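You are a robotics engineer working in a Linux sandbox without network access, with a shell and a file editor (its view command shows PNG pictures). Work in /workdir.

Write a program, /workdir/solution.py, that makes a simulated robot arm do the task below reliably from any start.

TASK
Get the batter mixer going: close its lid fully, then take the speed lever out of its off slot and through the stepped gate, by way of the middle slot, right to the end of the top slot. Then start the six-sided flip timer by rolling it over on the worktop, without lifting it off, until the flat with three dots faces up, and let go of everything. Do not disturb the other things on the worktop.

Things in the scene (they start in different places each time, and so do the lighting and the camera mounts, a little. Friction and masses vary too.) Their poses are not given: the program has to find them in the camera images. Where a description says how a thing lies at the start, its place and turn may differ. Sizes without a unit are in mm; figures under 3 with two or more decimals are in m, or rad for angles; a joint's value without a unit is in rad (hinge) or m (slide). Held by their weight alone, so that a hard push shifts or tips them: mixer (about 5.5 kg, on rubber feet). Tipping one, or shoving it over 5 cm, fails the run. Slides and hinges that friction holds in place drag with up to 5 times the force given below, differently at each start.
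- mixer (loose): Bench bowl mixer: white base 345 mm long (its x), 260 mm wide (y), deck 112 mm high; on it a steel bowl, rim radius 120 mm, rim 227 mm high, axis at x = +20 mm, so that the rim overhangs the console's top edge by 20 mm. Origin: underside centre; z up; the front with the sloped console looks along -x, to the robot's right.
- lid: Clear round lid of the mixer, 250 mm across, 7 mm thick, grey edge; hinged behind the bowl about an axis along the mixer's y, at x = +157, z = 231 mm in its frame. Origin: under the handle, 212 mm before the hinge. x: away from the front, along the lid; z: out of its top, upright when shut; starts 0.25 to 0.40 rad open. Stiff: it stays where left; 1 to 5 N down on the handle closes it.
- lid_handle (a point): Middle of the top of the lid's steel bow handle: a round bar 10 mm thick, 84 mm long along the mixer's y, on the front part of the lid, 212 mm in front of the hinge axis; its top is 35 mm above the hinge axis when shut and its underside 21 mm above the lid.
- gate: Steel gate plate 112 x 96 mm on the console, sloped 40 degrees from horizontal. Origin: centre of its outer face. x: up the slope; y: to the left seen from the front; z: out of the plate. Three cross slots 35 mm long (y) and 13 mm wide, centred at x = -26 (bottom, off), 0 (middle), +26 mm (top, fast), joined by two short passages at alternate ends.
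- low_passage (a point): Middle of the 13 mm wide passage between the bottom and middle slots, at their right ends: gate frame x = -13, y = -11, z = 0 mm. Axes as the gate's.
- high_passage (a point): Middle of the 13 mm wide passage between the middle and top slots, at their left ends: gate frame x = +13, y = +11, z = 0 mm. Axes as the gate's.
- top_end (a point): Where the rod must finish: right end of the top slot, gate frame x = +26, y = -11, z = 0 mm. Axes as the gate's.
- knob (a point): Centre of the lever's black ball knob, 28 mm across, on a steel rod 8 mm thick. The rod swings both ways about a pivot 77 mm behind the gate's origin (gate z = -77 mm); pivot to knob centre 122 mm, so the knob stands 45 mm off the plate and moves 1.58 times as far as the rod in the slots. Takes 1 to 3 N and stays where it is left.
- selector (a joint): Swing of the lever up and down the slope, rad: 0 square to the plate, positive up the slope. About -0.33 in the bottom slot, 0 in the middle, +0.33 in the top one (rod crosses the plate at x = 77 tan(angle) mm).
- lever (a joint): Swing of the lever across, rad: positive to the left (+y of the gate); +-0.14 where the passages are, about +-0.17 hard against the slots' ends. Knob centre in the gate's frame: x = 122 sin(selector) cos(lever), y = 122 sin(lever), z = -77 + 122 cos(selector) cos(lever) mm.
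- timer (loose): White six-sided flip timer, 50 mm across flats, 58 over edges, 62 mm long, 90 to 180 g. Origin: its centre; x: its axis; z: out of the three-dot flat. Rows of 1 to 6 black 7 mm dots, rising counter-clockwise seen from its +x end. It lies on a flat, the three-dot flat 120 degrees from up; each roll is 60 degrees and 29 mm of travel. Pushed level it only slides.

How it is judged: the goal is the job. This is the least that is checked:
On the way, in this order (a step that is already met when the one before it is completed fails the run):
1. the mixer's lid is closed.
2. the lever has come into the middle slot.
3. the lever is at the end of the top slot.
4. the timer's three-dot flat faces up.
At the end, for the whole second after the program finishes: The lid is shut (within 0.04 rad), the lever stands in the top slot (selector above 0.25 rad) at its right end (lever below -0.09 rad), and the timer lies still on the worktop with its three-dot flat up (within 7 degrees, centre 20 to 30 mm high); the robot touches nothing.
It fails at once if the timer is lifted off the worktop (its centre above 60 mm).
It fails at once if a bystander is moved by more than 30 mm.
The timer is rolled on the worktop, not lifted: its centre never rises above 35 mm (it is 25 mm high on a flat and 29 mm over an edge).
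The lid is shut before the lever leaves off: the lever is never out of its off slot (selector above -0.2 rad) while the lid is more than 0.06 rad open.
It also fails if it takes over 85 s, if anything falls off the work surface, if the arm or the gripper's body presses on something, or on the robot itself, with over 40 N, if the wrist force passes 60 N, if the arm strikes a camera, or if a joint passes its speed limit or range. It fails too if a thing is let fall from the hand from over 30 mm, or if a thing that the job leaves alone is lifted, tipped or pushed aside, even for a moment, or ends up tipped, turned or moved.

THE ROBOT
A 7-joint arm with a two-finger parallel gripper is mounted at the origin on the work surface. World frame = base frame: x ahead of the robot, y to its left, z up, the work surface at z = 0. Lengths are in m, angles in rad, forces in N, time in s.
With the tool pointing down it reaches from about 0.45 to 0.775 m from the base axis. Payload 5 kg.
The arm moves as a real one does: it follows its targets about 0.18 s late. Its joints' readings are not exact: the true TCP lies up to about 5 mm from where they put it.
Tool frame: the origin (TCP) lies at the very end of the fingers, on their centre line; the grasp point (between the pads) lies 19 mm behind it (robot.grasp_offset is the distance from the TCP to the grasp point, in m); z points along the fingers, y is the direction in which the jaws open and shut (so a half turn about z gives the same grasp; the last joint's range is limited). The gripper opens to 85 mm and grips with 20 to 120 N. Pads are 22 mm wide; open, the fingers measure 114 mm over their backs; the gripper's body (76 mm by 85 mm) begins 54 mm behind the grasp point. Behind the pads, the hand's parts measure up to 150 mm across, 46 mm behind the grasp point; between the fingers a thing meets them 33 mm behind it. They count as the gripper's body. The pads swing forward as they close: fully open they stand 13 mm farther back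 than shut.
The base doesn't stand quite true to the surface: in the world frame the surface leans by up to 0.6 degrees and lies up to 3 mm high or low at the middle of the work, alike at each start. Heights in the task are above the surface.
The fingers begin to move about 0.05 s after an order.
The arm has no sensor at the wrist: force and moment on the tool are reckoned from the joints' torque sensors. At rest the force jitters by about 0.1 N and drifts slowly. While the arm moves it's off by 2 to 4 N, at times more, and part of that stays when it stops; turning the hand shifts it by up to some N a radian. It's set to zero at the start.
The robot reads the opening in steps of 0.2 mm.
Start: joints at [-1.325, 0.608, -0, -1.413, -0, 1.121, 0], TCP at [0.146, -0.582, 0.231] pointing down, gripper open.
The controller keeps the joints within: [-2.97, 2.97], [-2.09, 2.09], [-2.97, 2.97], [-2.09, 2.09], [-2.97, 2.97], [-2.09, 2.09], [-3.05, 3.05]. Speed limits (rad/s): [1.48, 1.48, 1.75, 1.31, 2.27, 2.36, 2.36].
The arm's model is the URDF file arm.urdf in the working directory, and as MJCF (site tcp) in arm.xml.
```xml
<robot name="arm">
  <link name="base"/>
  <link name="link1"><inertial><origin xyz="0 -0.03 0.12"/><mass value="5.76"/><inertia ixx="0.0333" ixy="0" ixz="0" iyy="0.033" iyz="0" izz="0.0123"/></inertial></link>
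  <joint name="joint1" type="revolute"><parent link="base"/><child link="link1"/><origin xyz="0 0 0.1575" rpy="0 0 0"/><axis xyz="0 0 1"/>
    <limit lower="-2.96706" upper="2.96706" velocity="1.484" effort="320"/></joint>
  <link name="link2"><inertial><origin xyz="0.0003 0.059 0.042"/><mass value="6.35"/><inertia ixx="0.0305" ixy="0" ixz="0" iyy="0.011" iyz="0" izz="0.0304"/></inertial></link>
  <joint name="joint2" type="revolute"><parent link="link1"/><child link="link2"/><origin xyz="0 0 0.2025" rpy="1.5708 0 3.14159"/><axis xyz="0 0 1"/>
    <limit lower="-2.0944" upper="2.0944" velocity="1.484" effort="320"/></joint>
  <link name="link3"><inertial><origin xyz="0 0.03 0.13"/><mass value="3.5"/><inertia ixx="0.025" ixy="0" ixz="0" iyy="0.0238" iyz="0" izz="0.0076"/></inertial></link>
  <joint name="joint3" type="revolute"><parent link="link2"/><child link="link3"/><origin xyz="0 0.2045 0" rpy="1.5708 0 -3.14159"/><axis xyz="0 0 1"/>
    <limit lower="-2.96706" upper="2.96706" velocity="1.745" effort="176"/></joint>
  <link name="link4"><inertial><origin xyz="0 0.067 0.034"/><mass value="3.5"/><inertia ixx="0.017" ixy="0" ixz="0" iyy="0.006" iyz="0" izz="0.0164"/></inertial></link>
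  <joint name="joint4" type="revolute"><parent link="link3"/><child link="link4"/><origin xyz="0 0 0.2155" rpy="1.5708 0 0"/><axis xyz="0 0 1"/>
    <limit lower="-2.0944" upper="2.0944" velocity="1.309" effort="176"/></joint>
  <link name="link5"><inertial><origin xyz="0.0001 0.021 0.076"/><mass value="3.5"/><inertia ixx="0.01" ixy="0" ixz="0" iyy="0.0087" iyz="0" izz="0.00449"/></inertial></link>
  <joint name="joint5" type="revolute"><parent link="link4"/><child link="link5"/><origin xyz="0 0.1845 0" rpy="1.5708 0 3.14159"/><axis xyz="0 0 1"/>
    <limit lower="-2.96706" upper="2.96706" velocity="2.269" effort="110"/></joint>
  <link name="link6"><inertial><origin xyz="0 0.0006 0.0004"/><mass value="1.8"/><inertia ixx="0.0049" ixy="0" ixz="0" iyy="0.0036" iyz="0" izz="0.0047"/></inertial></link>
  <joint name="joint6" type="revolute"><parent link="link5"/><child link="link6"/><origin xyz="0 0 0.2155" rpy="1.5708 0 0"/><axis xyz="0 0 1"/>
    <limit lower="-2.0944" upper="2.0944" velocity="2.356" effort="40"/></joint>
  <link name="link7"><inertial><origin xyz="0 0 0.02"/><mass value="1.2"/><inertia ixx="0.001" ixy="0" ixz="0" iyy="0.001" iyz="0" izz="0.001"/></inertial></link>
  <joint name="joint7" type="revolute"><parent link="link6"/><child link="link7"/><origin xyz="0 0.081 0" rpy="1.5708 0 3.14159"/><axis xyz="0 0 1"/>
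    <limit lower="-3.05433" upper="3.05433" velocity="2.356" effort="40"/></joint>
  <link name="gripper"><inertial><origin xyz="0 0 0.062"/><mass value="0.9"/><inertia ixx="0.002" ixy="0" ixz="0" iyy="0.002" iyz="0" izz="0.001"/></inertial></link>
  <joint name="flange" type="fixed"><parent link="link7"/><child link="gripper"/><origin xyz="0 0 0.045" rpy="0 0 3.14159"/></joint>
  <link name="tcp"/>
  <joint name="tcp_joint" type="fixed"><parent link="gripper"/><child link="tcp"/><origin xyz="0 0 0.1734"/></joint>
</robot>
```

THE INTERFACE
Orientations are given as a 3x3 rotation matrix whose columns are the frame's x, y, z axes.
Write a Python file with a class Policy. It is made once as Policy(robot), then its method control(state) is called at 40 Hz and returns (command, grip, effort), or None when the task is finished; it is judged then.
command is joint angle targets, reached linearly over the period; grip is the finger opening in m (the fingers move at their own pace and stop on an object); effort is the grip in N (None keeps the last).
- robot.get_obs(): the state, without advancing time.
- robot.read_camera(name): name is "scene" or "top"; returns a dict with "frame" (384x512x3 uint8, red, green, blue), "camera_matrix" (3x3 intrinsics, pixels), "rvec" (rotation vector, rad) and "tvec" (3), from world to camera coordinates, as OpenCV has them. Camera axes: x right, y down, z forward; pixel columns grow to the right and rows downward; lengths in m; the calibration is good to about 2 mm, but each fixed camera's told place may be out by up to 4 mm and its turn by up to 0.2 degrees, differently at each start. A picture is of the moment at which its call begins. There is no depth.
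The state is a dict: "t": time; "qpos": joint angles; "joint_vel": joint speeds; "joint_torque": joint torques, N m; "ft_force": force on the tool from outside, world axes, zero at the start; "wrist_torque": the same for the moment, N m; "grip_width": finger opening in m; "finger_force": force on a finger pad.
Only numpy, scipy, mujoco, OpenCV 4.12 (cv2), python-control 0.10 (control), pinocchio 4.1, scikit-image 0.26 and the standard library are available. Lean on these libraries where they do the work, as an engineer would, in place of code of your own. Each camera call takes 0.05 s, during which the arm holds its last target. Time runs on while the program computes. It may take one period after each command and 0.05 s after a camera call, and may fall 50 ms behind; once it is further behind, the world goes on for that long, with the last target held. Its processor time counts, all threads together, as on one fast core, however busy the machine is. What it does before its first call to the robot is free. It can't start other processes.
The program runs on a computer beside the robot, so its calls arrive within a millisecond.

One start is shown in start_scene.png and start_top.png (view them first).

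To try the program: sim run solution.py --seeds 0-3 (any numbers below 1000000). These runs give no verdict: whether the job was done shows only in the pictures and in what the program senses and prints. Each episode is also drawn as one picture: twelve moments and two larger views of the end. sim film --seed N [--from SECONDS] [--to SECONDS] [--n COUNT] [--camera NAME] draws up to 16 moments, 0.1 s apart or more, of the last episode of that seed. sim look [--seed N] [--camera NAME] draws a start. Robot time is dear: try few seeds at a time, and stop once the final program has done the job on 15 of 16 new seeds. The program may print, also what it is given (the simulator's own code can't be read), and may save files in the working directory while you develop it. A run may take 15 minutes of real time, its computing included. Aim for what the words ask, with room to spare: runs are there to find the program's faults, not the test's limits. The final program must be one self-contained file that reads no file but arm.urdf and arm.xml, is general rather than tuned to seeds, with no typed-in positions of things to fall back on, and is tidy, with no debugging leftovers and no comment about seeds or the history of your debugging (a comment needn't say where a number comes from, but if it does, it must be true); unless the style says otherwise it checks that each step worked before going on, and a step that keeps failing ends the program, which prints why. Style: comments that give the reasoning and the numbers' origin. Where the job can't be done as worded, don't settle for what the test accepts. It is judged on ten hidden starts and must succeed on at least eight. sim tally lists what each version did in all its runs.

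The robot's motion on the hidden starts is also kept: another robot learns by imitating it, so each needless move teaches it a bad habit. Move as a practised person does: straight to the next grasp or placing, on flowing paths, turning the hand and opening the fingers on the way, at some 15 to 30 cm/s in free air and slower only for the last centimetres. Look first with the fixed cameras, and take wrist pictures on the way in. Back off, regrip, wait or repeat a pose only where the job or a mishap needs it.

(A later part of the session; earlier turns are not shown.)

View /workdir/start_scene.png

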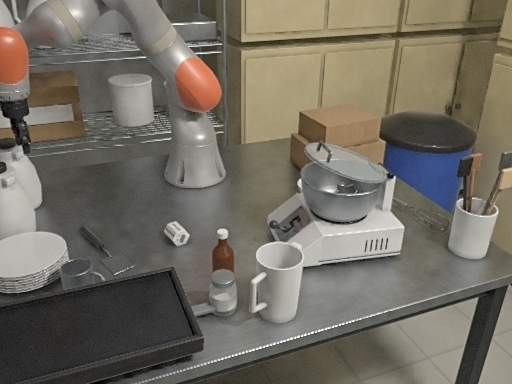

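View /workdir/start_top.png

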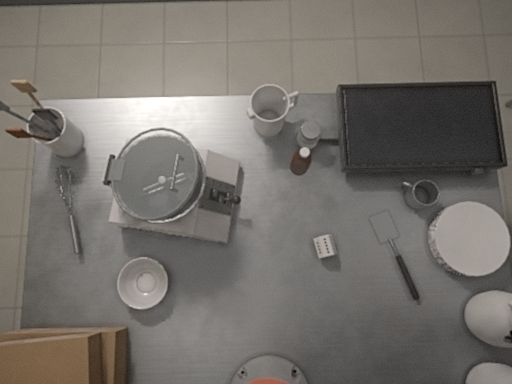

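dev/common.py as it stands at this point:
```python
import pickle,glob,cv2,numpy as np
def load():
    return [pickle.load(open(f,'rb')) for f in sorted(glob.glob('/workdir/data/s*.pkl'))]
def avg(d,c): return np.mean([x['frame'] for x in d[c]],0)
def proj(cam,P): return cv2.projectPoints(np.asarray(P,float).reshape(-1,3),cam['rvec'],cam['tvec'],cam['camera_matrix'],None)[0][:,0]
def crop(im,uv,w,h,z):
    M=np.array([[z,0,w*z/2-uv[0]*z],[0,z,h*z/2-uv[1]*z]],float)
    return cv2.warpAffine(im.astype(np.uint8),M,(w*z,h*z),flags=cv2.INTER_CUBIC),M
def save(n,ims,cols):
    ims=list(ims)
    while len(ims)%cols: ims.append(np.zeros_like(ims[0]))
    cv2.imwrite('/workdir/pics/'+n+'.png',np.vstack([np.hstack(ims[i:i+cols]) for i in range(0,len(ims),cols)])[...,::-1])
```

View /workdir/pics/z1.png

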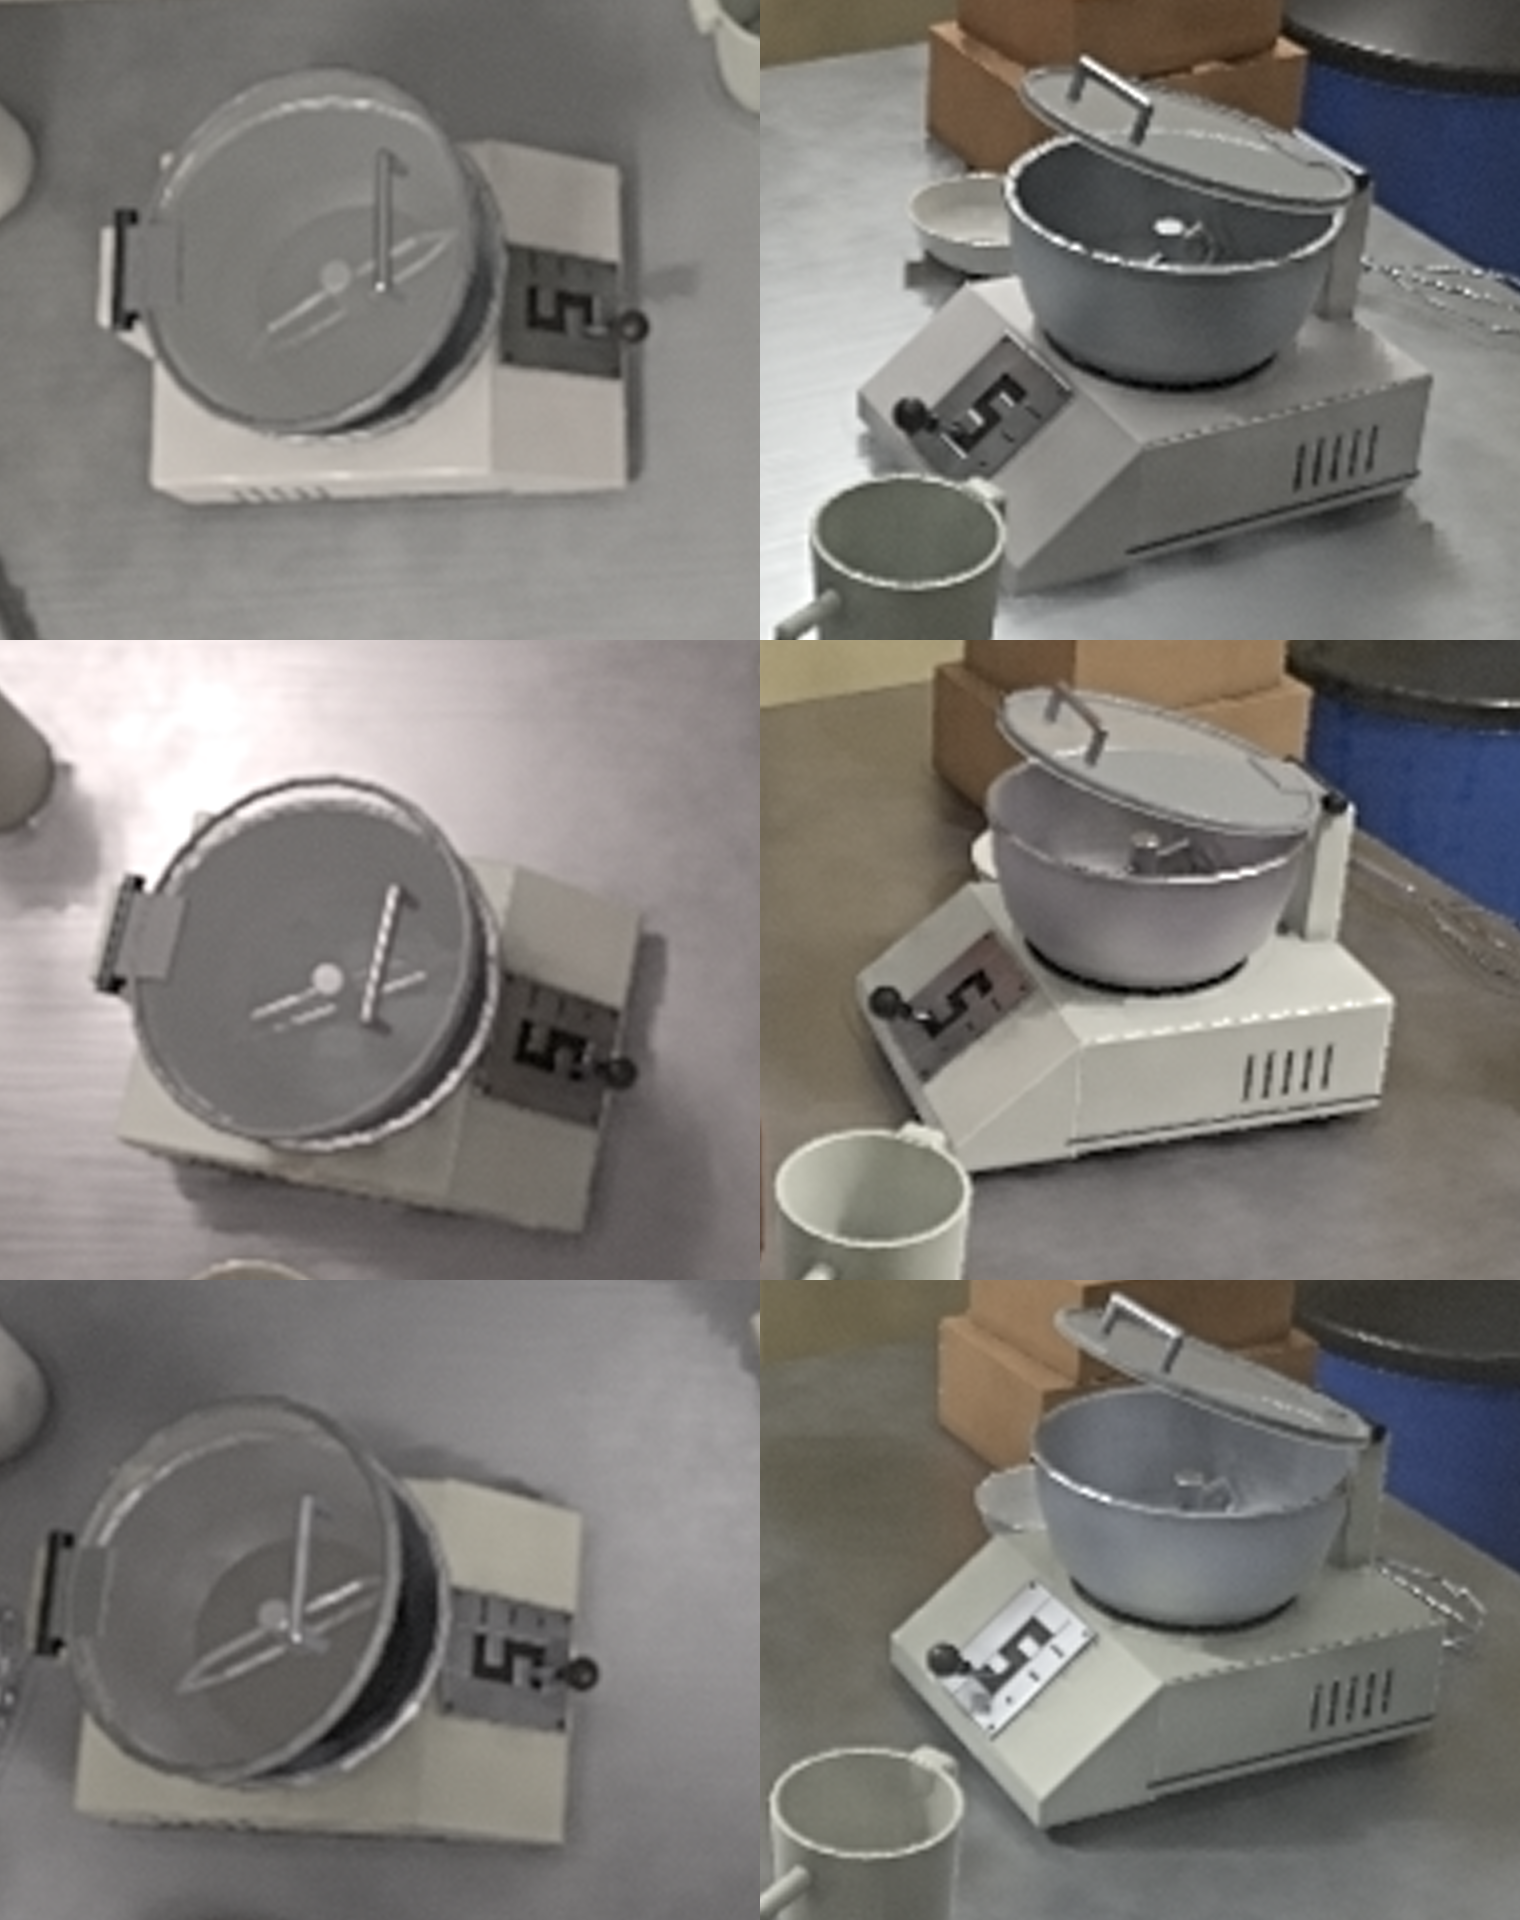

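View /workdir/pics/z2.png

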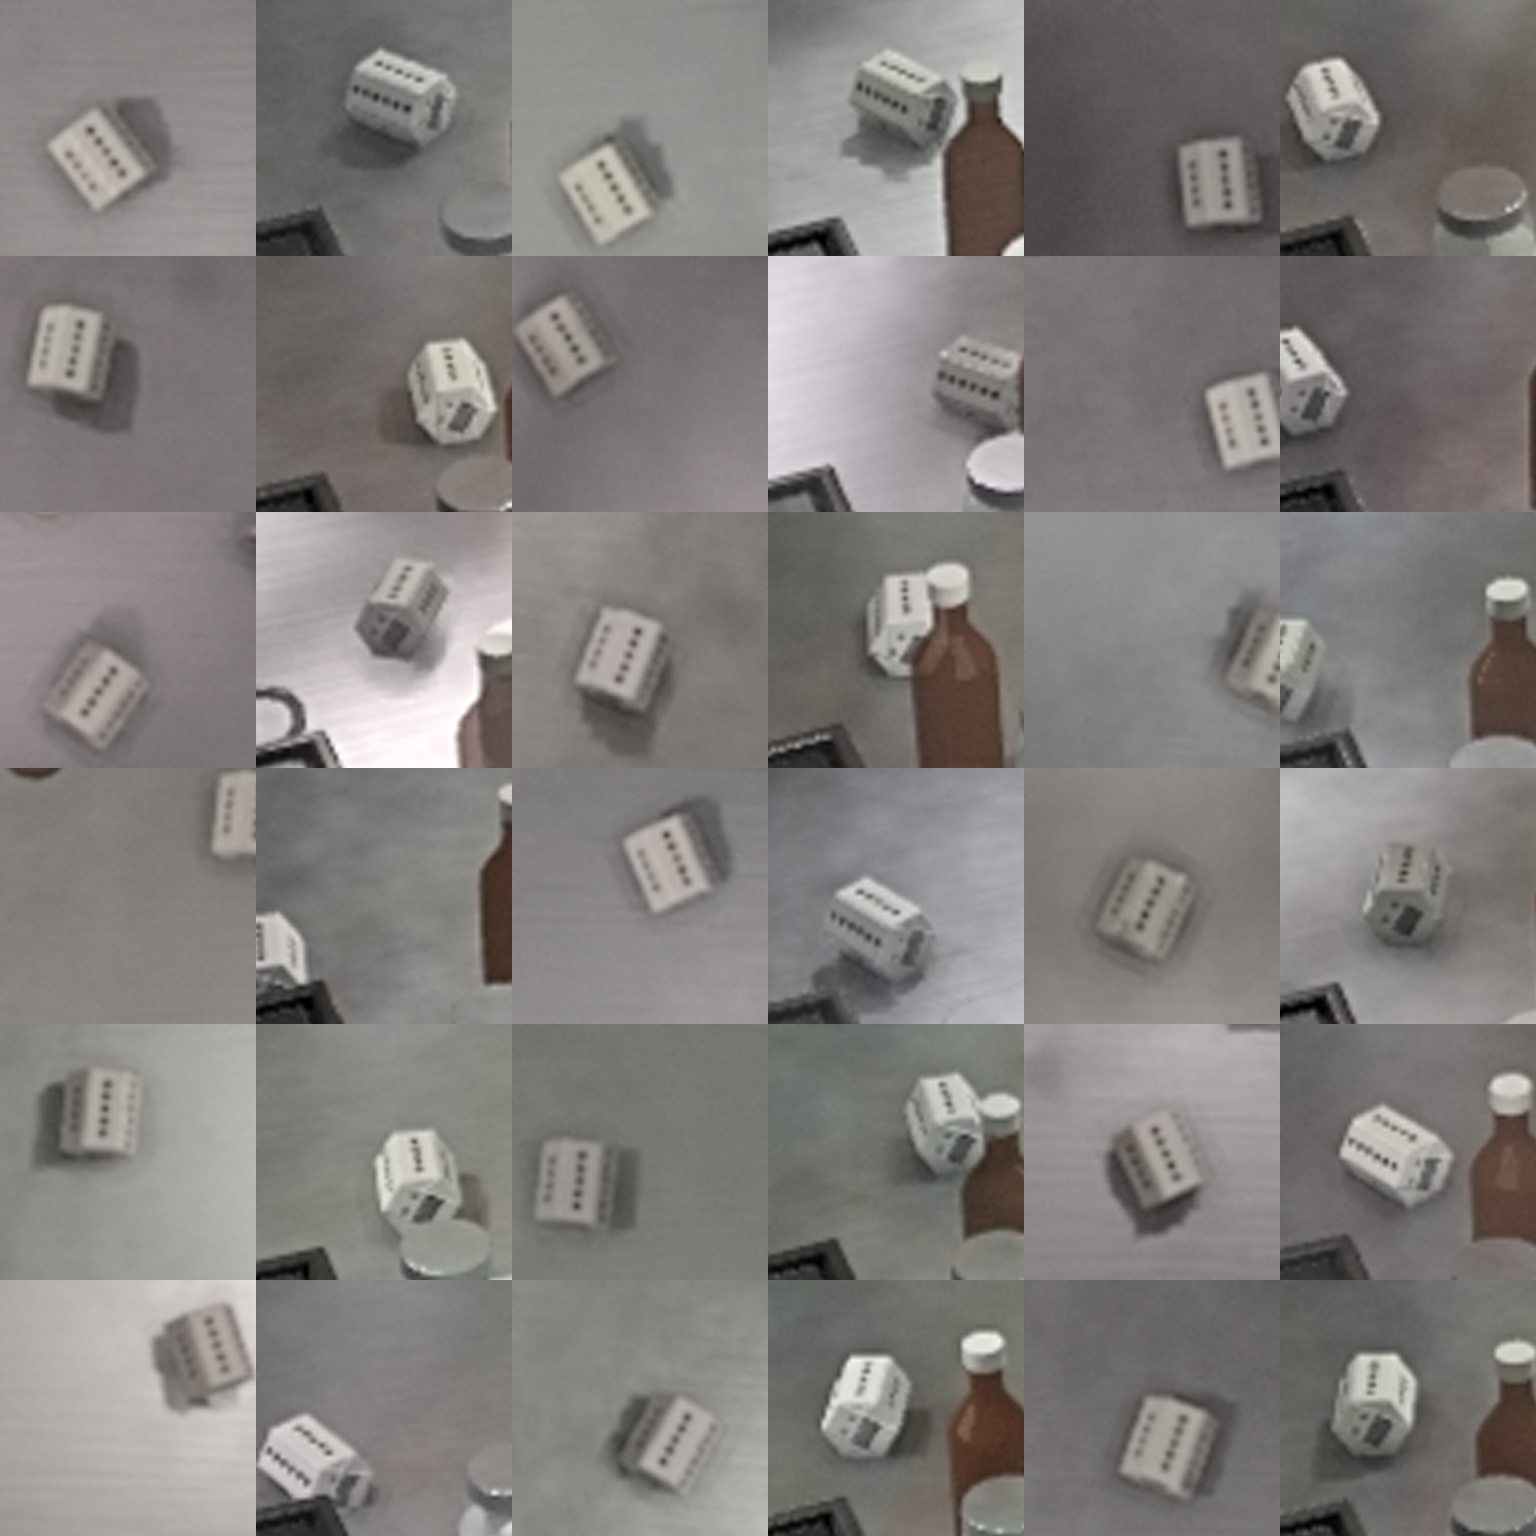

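```bash
cd /workdir/dev; cat > vis.py <<'E'
import cv2, numpy as np
from scipy.ndimage import map_coordinates
from scipy.optimize import minimize
from scipy.spatial.transform import Rotation
MM=1e-3
def rot(axis, angle):
    return cv2.Rodrigues(np.asarray(axis, float) * angle)[0]
EX,EY,EZ=np.eye(3)
class View:
    def __init__(self, shots):
        s=shots[0]
        R=cv2.Rodrigues(np.asarray(s['rvec'],float))[0]; t=np.ravel(s['tvec'])
        self.P=s['camera_matrix']@np.c_[R,t]; self.eye=-R.T@t; self.f=s['camera_matrix'][0,0]
        grey=np.mean([cv2.cvtColor(x['frame'],cv2.COLOR_RGB2GRAY) for x in shots],0)
        self.log=np.log(grey+20).astype(np.float32)
    def pixels(self,p):
        h=p@self.P[:,:3].T+self.P[:,3]
        return h[...,:2]/h[...,2:]
    def plan(self,img,z,lo,hi,step):
        A=np.array([[step,0,lo[0]],[0,step,lo[1]],[0,0,z],[0,0,1]])
        size=tuple(int(v) for v in (np.subtract(hi,lo)/step))
        return cv2.warpPerspective(img,self.P@A,size,flags=cv2.INTER_CUBIC|cv2.WARP_INVERSE_MAP,borderMode=cv2.BORDER_REPLICATE)
E
python - <<'E'
from common import *
from vis import *
import time
D=load()
SL=np.radians(40)
GR=rot(EY,-SL); GP=np.array([-.1275,0,.075])
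def rect(x0,x1,y0,y1): return np.array([[x0,y0,0],[x1,y0,0],[x1,y1,0],[x0,y1,0]])*MM
slots=[rect(x-6.5,x+6.5,-17.5,17.5) for x in(-26,0,26)]+[rect(-26,0,-17.5,-4.5),rect(0,26,4.5,17.5)]
step=.0025;lo=(.3,-.7);hi=(1,.7)
out=[];ims=[]
for d in D:
    t0=time.time()
    v=View(d['top']); plan=v.plan(v.log,.075,lo,hi,step)
    best=(-1,)
    for yaw in np.radians(np.arange(35,146,5)):
        R=rot(EZ,yaw)@GR
        n=44;T=np.zeros((n*4,n*4),np.float32)
        def fill(P,val):
            p=P@R.T; 
            ray=np.array([.6,.2,.075])-v.eye
            p=p[:,:2]-p[:,2:]*ray[:2]/ray[2]
            cv2.fillConvexPoly(T,np.round((p/step+n/2)*4-.5).astype(np.int32),val)
        fill(rect(-56,56,-48,48),-.4)
        for s in slots: fill(s,-1.4)
        T=cv2.GaussianBlur(cv2.resize(T,(n,n),interpolation=cv2.INTER_AREA),(0,0),.7)
        m=cv2.matchTemplate(plan,T,cv2.TM_CCOEFF_NORMED)
        _,s,_,l=cv2.minMaxLoc(m)
        if s>best[0]: best=(s,yaw,np.array(lo)+(np.array(l)+n/2-.5)*step)
    s,yaw,g=best
    print(round(s,2),round(np.degrees(yaw)),g.round(3),round(time.time()-t0,2))
    out.append((g,yaw))
    # gate rectified
    R=rot(EZ,yaw)@GR
    for c in('top','scene'):
        vv=View(d[c]); A=np.r_[np.c_[-R[:,1]*.0006,-R[:,0]*.0006,np.r_[g,.075]+R[:,1]*.075+R[:,0]*.075],[[0,0,1]]]
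        ims.append(cv2.warpPerspective(avg(d,c).astype(np.uint8),vv.P@A,(250,250),flags=cv2.INTER_CUBIC|cv2.WARP_INVERSE_MAP))
pickle.dump(out,open('coarse.pkl','wb'))
save('z1',ims,8)
E
```

View /workdir/pics/z1.png

```text
0.73 70 [0.534 0.169] 0.23
0.77 90 [0.634 0.151] 0.17
0.66 95 [ 0.851 -0.101] 0.16
0.82 80 [0.564 0.154] 0.17
0.68 65 [0.611 0.086] 0.15
0.83 80 [0.534 0.221] 0.16
0.78 85 [0.526 0.141] 0.16
0.76 70 [0.611 0.166] 0.16
0.76 90 [0.586 0.191] 0.15
0.78 85 [0.669 0.136] 0.17
0.65 55 [0.594 0.071] 0.17
0.73 75 [0.486 0.199] 0.17
0.66 70 [ 0.869 -0.084] 0.14
0.76 70 [0.594 0.199] 0.16
0.75 95 [0.659 0.184] 0.15
0.71 35 [ 0.546 -0.199] 0.16
0.66 90 [0.539 0.184] 0.14
0.75 75 [0.601 0.134] 0.16
0.69 145 [ 0.866 -0.079] 0.16
0.73 35 [ 0.471 -0.219] 0.14
0.73 50 [ 0.806 -0.116] 0.12
0.7 80 [0.539 0.171] 0.16
0.77 90 [0.616 0.159] 0.14
0.71 65 [0.559 0.136] 0.16
```

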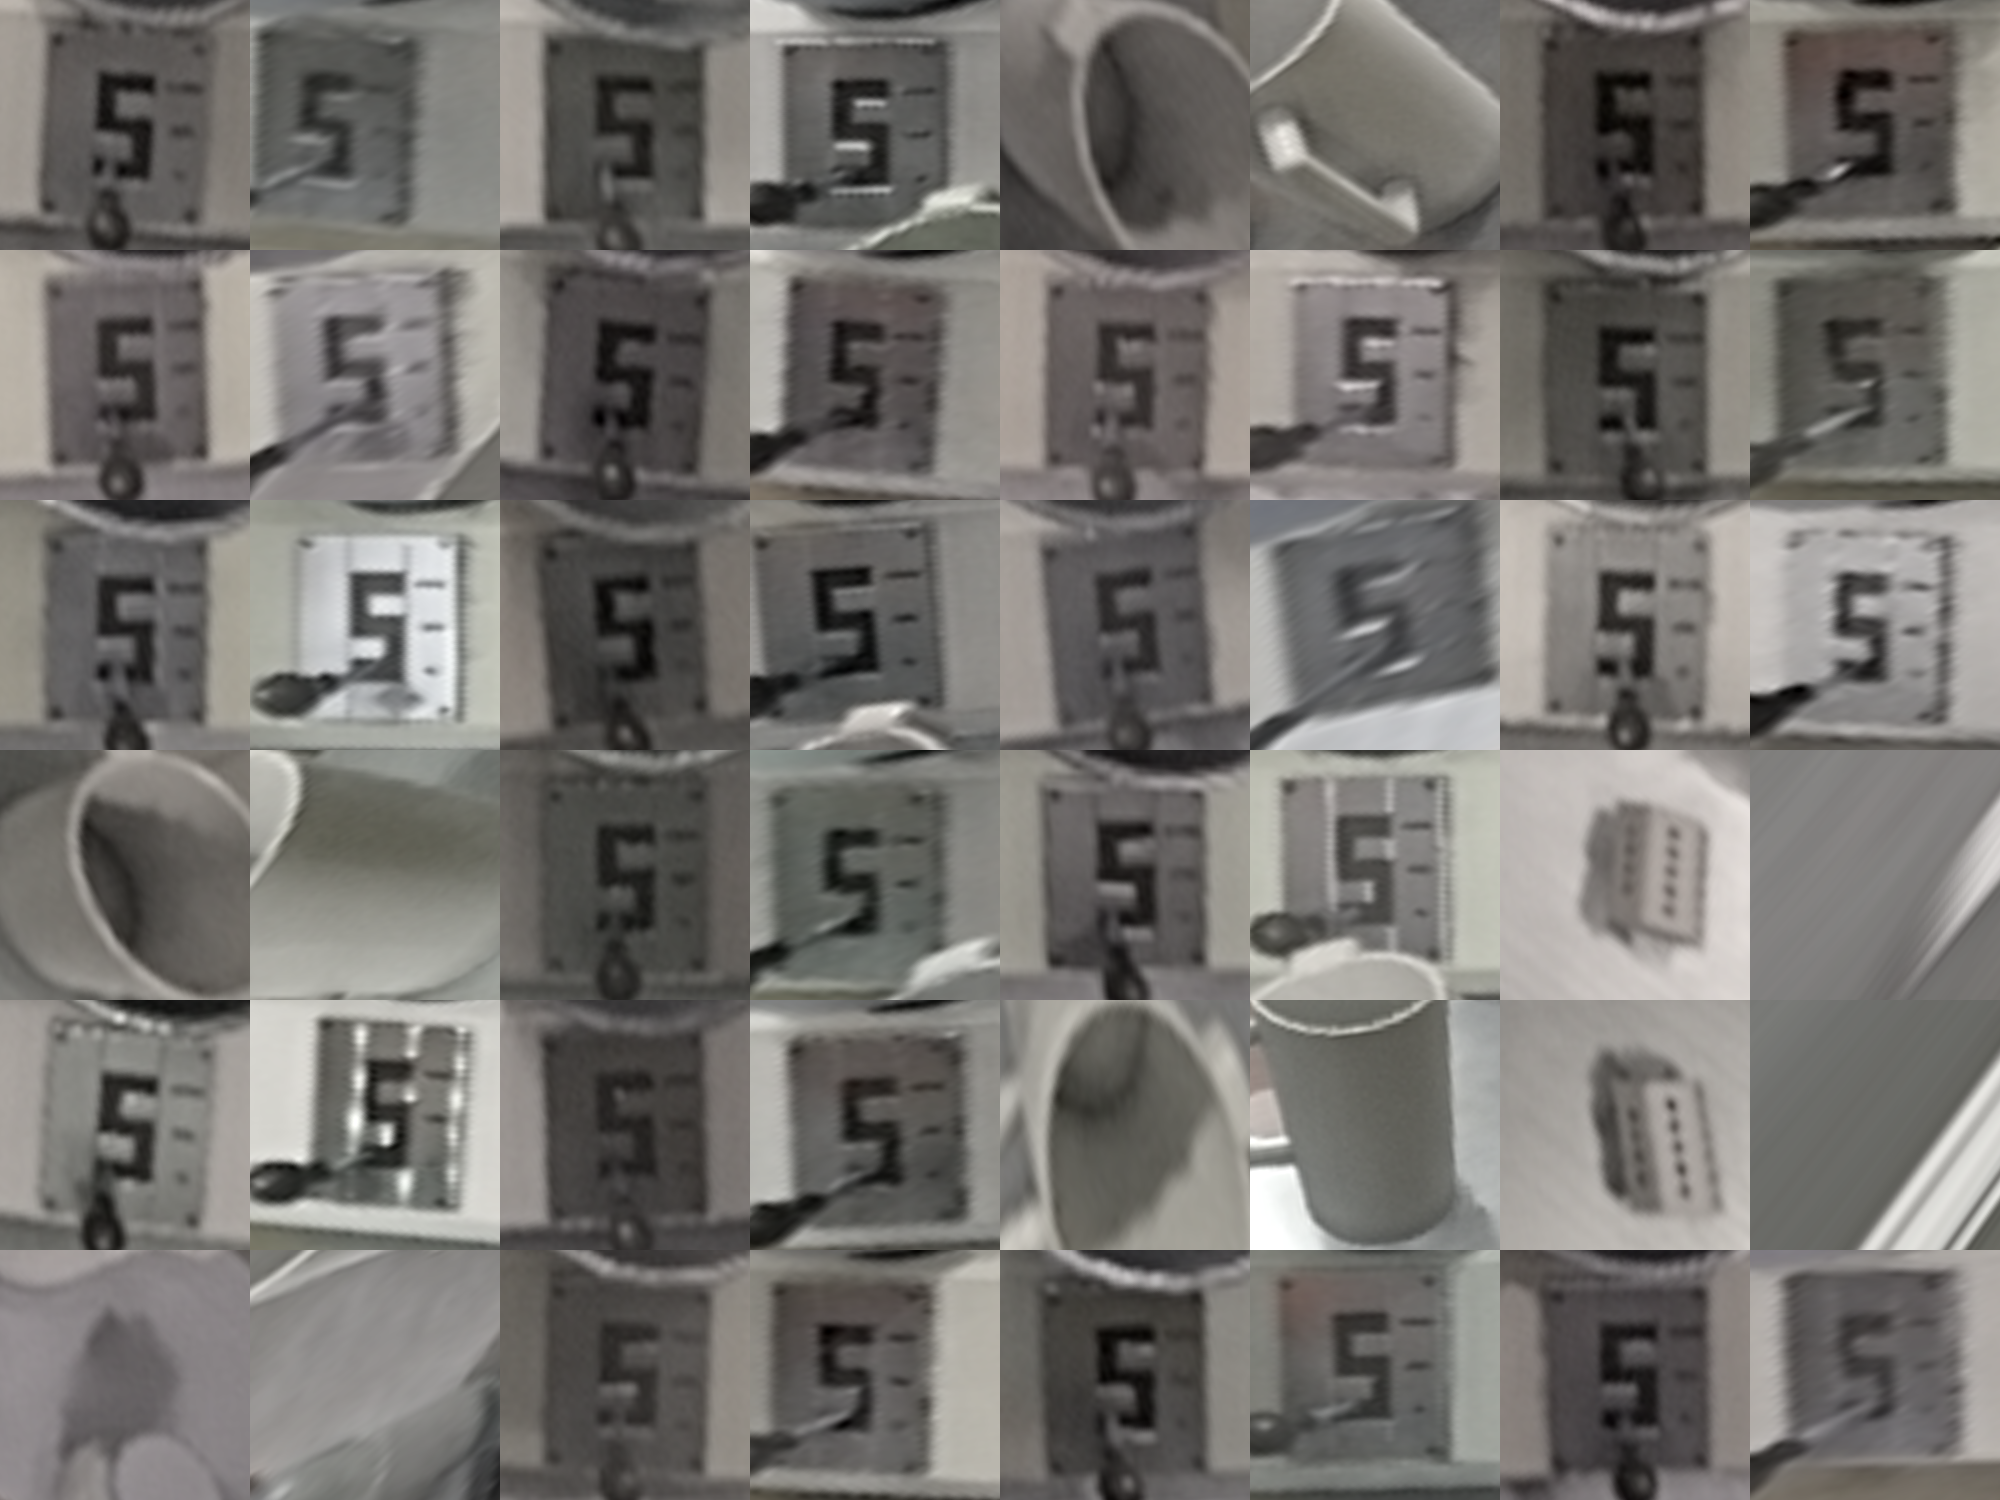

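```bash
cd /workdir/dev; cat > vis.py <<'E'
import cv2, numpy as np
from scipy.ndimage import map_coordinates
from scipy.optimize import minimize
MM=1e-3
def rot(axis, angle):
    return cv2.Rodrigues(np.asarray(axis, float) * angle)[0]
EX,EY,EZ=np.eye(3)
def unit(v): return v/np.linalg.norm(v,axis=-1,keepdims=True)
def band(img,a,b): return cv2.GaussianBlur(img,(0,0),a)-cv2.GaussianBlur(img,(0,0),b)
def sample(img,uv):
    return map_coordinates(img,[uv[...,1],uv[...,0]],order=1,mode='nearest')
class View:
    def __init__(self, shots):
        s=shots[0]
        R=cv2.Rodrigues(np.asarray(s['rvec'],float))[0]; t=np.ravel(s['tvec'])
        self.R=R
        self.P=s['camera_matrix']@np.c_[R,t]; self.eye=-R.T@t; self.f=s['camera_matrix'][0,0]
        grey=np.mean([cv2.cvtColor(x['frame'],cv2.COLOR_RGB2GRAY) for x in shots],0)
        self.log=np.log(grey+20).astype(np.float32)
        self.soft=cv2.GaussianBlur(self.log,(0,0),.7)
    def pixels(self,p):
        h=p@self.P[:,:3].T+self.P[:,3]
        return h[...,:2]/h[...,2:]
    def plan(self,img,z,lo,hi,step):
        A=np.array([[step,0,lo[0]],[0,step,lo[1]],[0,0,z],[0,0,1]])
        size=tuple(int(v) for v in (np.subtract(hi,lo)/step))
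        return cv2.warpPerspective(img,self.P@A,size,flags=cv2.INTER_CUBIC|cv2.WARP_INVERSE_MAP,borderMode=cv2.BORDER_REPLICATE)
SL=np.radians(40)
GR=rot(EY,-SL); GP=np.array([-.1275,0,.075])
SLOT=np.array([(-32.5,17.5),(-32.5,-17.5),(6.5,-17.5),(6.5,4.5),(19.5,4.5),(19.5,-17.5),(32.5,-17.5),(32.5,17.5),(-6.5,17.5),(-6.5,-4.5),(-19.5,-4.5),(-19.5,17.5)])
SLOT=np.c_[SLOT,np.zeros(12)]*MM
PLATE=np.array([(-56,48,0),(-56,-48,0),(56,-48,0),(56,48,0)])*MM
def coarse(v):
    step=.003;lo=(.3,-.7);hi=(1,.7)
    plan=band(v.plan(v.log,.075,lo,hi,step),.6,3)
    res=[]
    ray=np.array([.6,0,.075])-v.eye
    for yaw in np.radians(np.arange(34,147,8)):
        R=rot(EZ,yaw)@GR
        n=48;T=np.zeros((n*4,n*4),np.float32)
        for P,val in((PLATE,-.3),(SLOT,-1.)):
            p=P@R.T; 
            p=p[:,:2]-p[:,2:]*ray[:2]/ray[2]
            cv2.fillPoly(T,[np.round((p/step+n/2)*4-.5).astype(np.int32)],val)
        T=band(cv2.resize(T,(n,n),interpolation=cv2.INTER_AREA),.9,3)[10:-10,10:-10]
        m=cv2.matchTemplate(plan,T,cv2.TM_CCOEFF_NORMED)
        _,s,_,l=cv2.minMaxLoc(m)
        cv2.circle(m,l,10,-1,-1)
        res.append((s,yaw,np.array(lo)+(np.array(l)+len(T)/2-.5)*step,m.max()))
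    b=max(res,key=lambda r:r[0])
    return b,max(r[3] for r in res)
E
python - <<'E'
from common import *
from vis import *
import time
D=load()
out=[];ims=[]
def seg(a,b): return np.array([a,b],float)*MM
def circ(c,r,n=48): a=np.linspace(0,2*np.pi,n); return (np.array(c)+r*np.c_[np.cos(a),np.sin(a),0*a])*MM
W=[np.r_[SLOT,SLOT[:1]]@GR.T+GP,np.r_[PLATE,PLATE[:1]]@GR.T+GP,circ((20,0,227),120),seg((157,-40,231),(157,40,231))]
for s in(-130,130): W.append(np.array([(-172.5,s,0),(-172.5,s,34.4),(-80,s,112),(172.5,s,112),(172.5,s,0),(-172.5,s,0)])*MM)
W+=[seg((-172.5,-130,34.4),(-172.5,130,34.4)),seg((-80,-130,112),(-80,130,112))]
for i,d in enumerate(D):
    t0=time.time()
    v=View(d['top']); (s,yaw,g,_),s2=coarse(v)
    print(round(s,2),round(s2,2),round(np.degrees(yaw)),g.round(3),round(time.time()-t0,2))
    out.append((g,yaw))
    R=rot(EZ,yaw); p=np.r_[g,.075]-R@GP
    if i in(1,8,11):
      for c in('top','scene'):
        vv=View(d[c]); im,M=crop(avg(d,c),vv.pixels(p+[0,0,.13]),170,150,5)
        for w in W: cv2.polylines(im,[np.round(vv.pixels(w@R.T+p)@M[:,:2].T+M[:,2]).astype(np.int32)],False,(255,0,0),1,cv2.LINE_AA)
        ims.append(im)
pickle.dump(out,open('coarse.pkl','wb'))
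save('z1',ims,2)
E
```

View /workdir/pics/z1.png

```text
0.82 0.44 66 [0.532 0.169] 0.1
0.81 0.42 90 [0.632 0.151] 0.08
0.72 0.47 66 [0.49 0.07] 0.07
0.83 0.42 82 [0.562 0.157] 0.07
0.85 0.43 66 [0.613 0.091] 0.07
0.85 0.53 82 [0.532 0.223] 0.07
0.83 0.41 82 [0.526 0.142] 0.07
0.84 0.41 74 [0.61  0.166] 0.07
0.79 0.41 90 [0.586 0.19 ] 0.07
0.84 0.45 90 [0.668 0.136] 0.08
0.85 0.42 66 [0.595 0.073] 0.08
0.79 0.43 82 [0.488 0.198] 0.08
0.79 0.39 90 [0.584 0.067] 0.07
0.81 0.43 74 [0.592 0.198] 0.07
0.79 0.45 98 [0.658 0.187] 0.08
0.85 0.42 74 [0.566 0.172] 0.08
0.82 0.42 90 [0.538 0.184] 0.07
0.81 0.51 82 [0.601 0.136] 0.07
0.82 0.44 66 [0.478 0.118] 0.07
0.78 0.41 74 [0.511 0.217] 0.07
0.82 0.47 82 [0.532 0.142] 0.07
0.83 0.42 82 [0.542 0.172] 0.07
0.81 0.47 90 [0.616 0.16 ] 0.07
0.83 0.47 66 [0.562 0.136] 0.07
```

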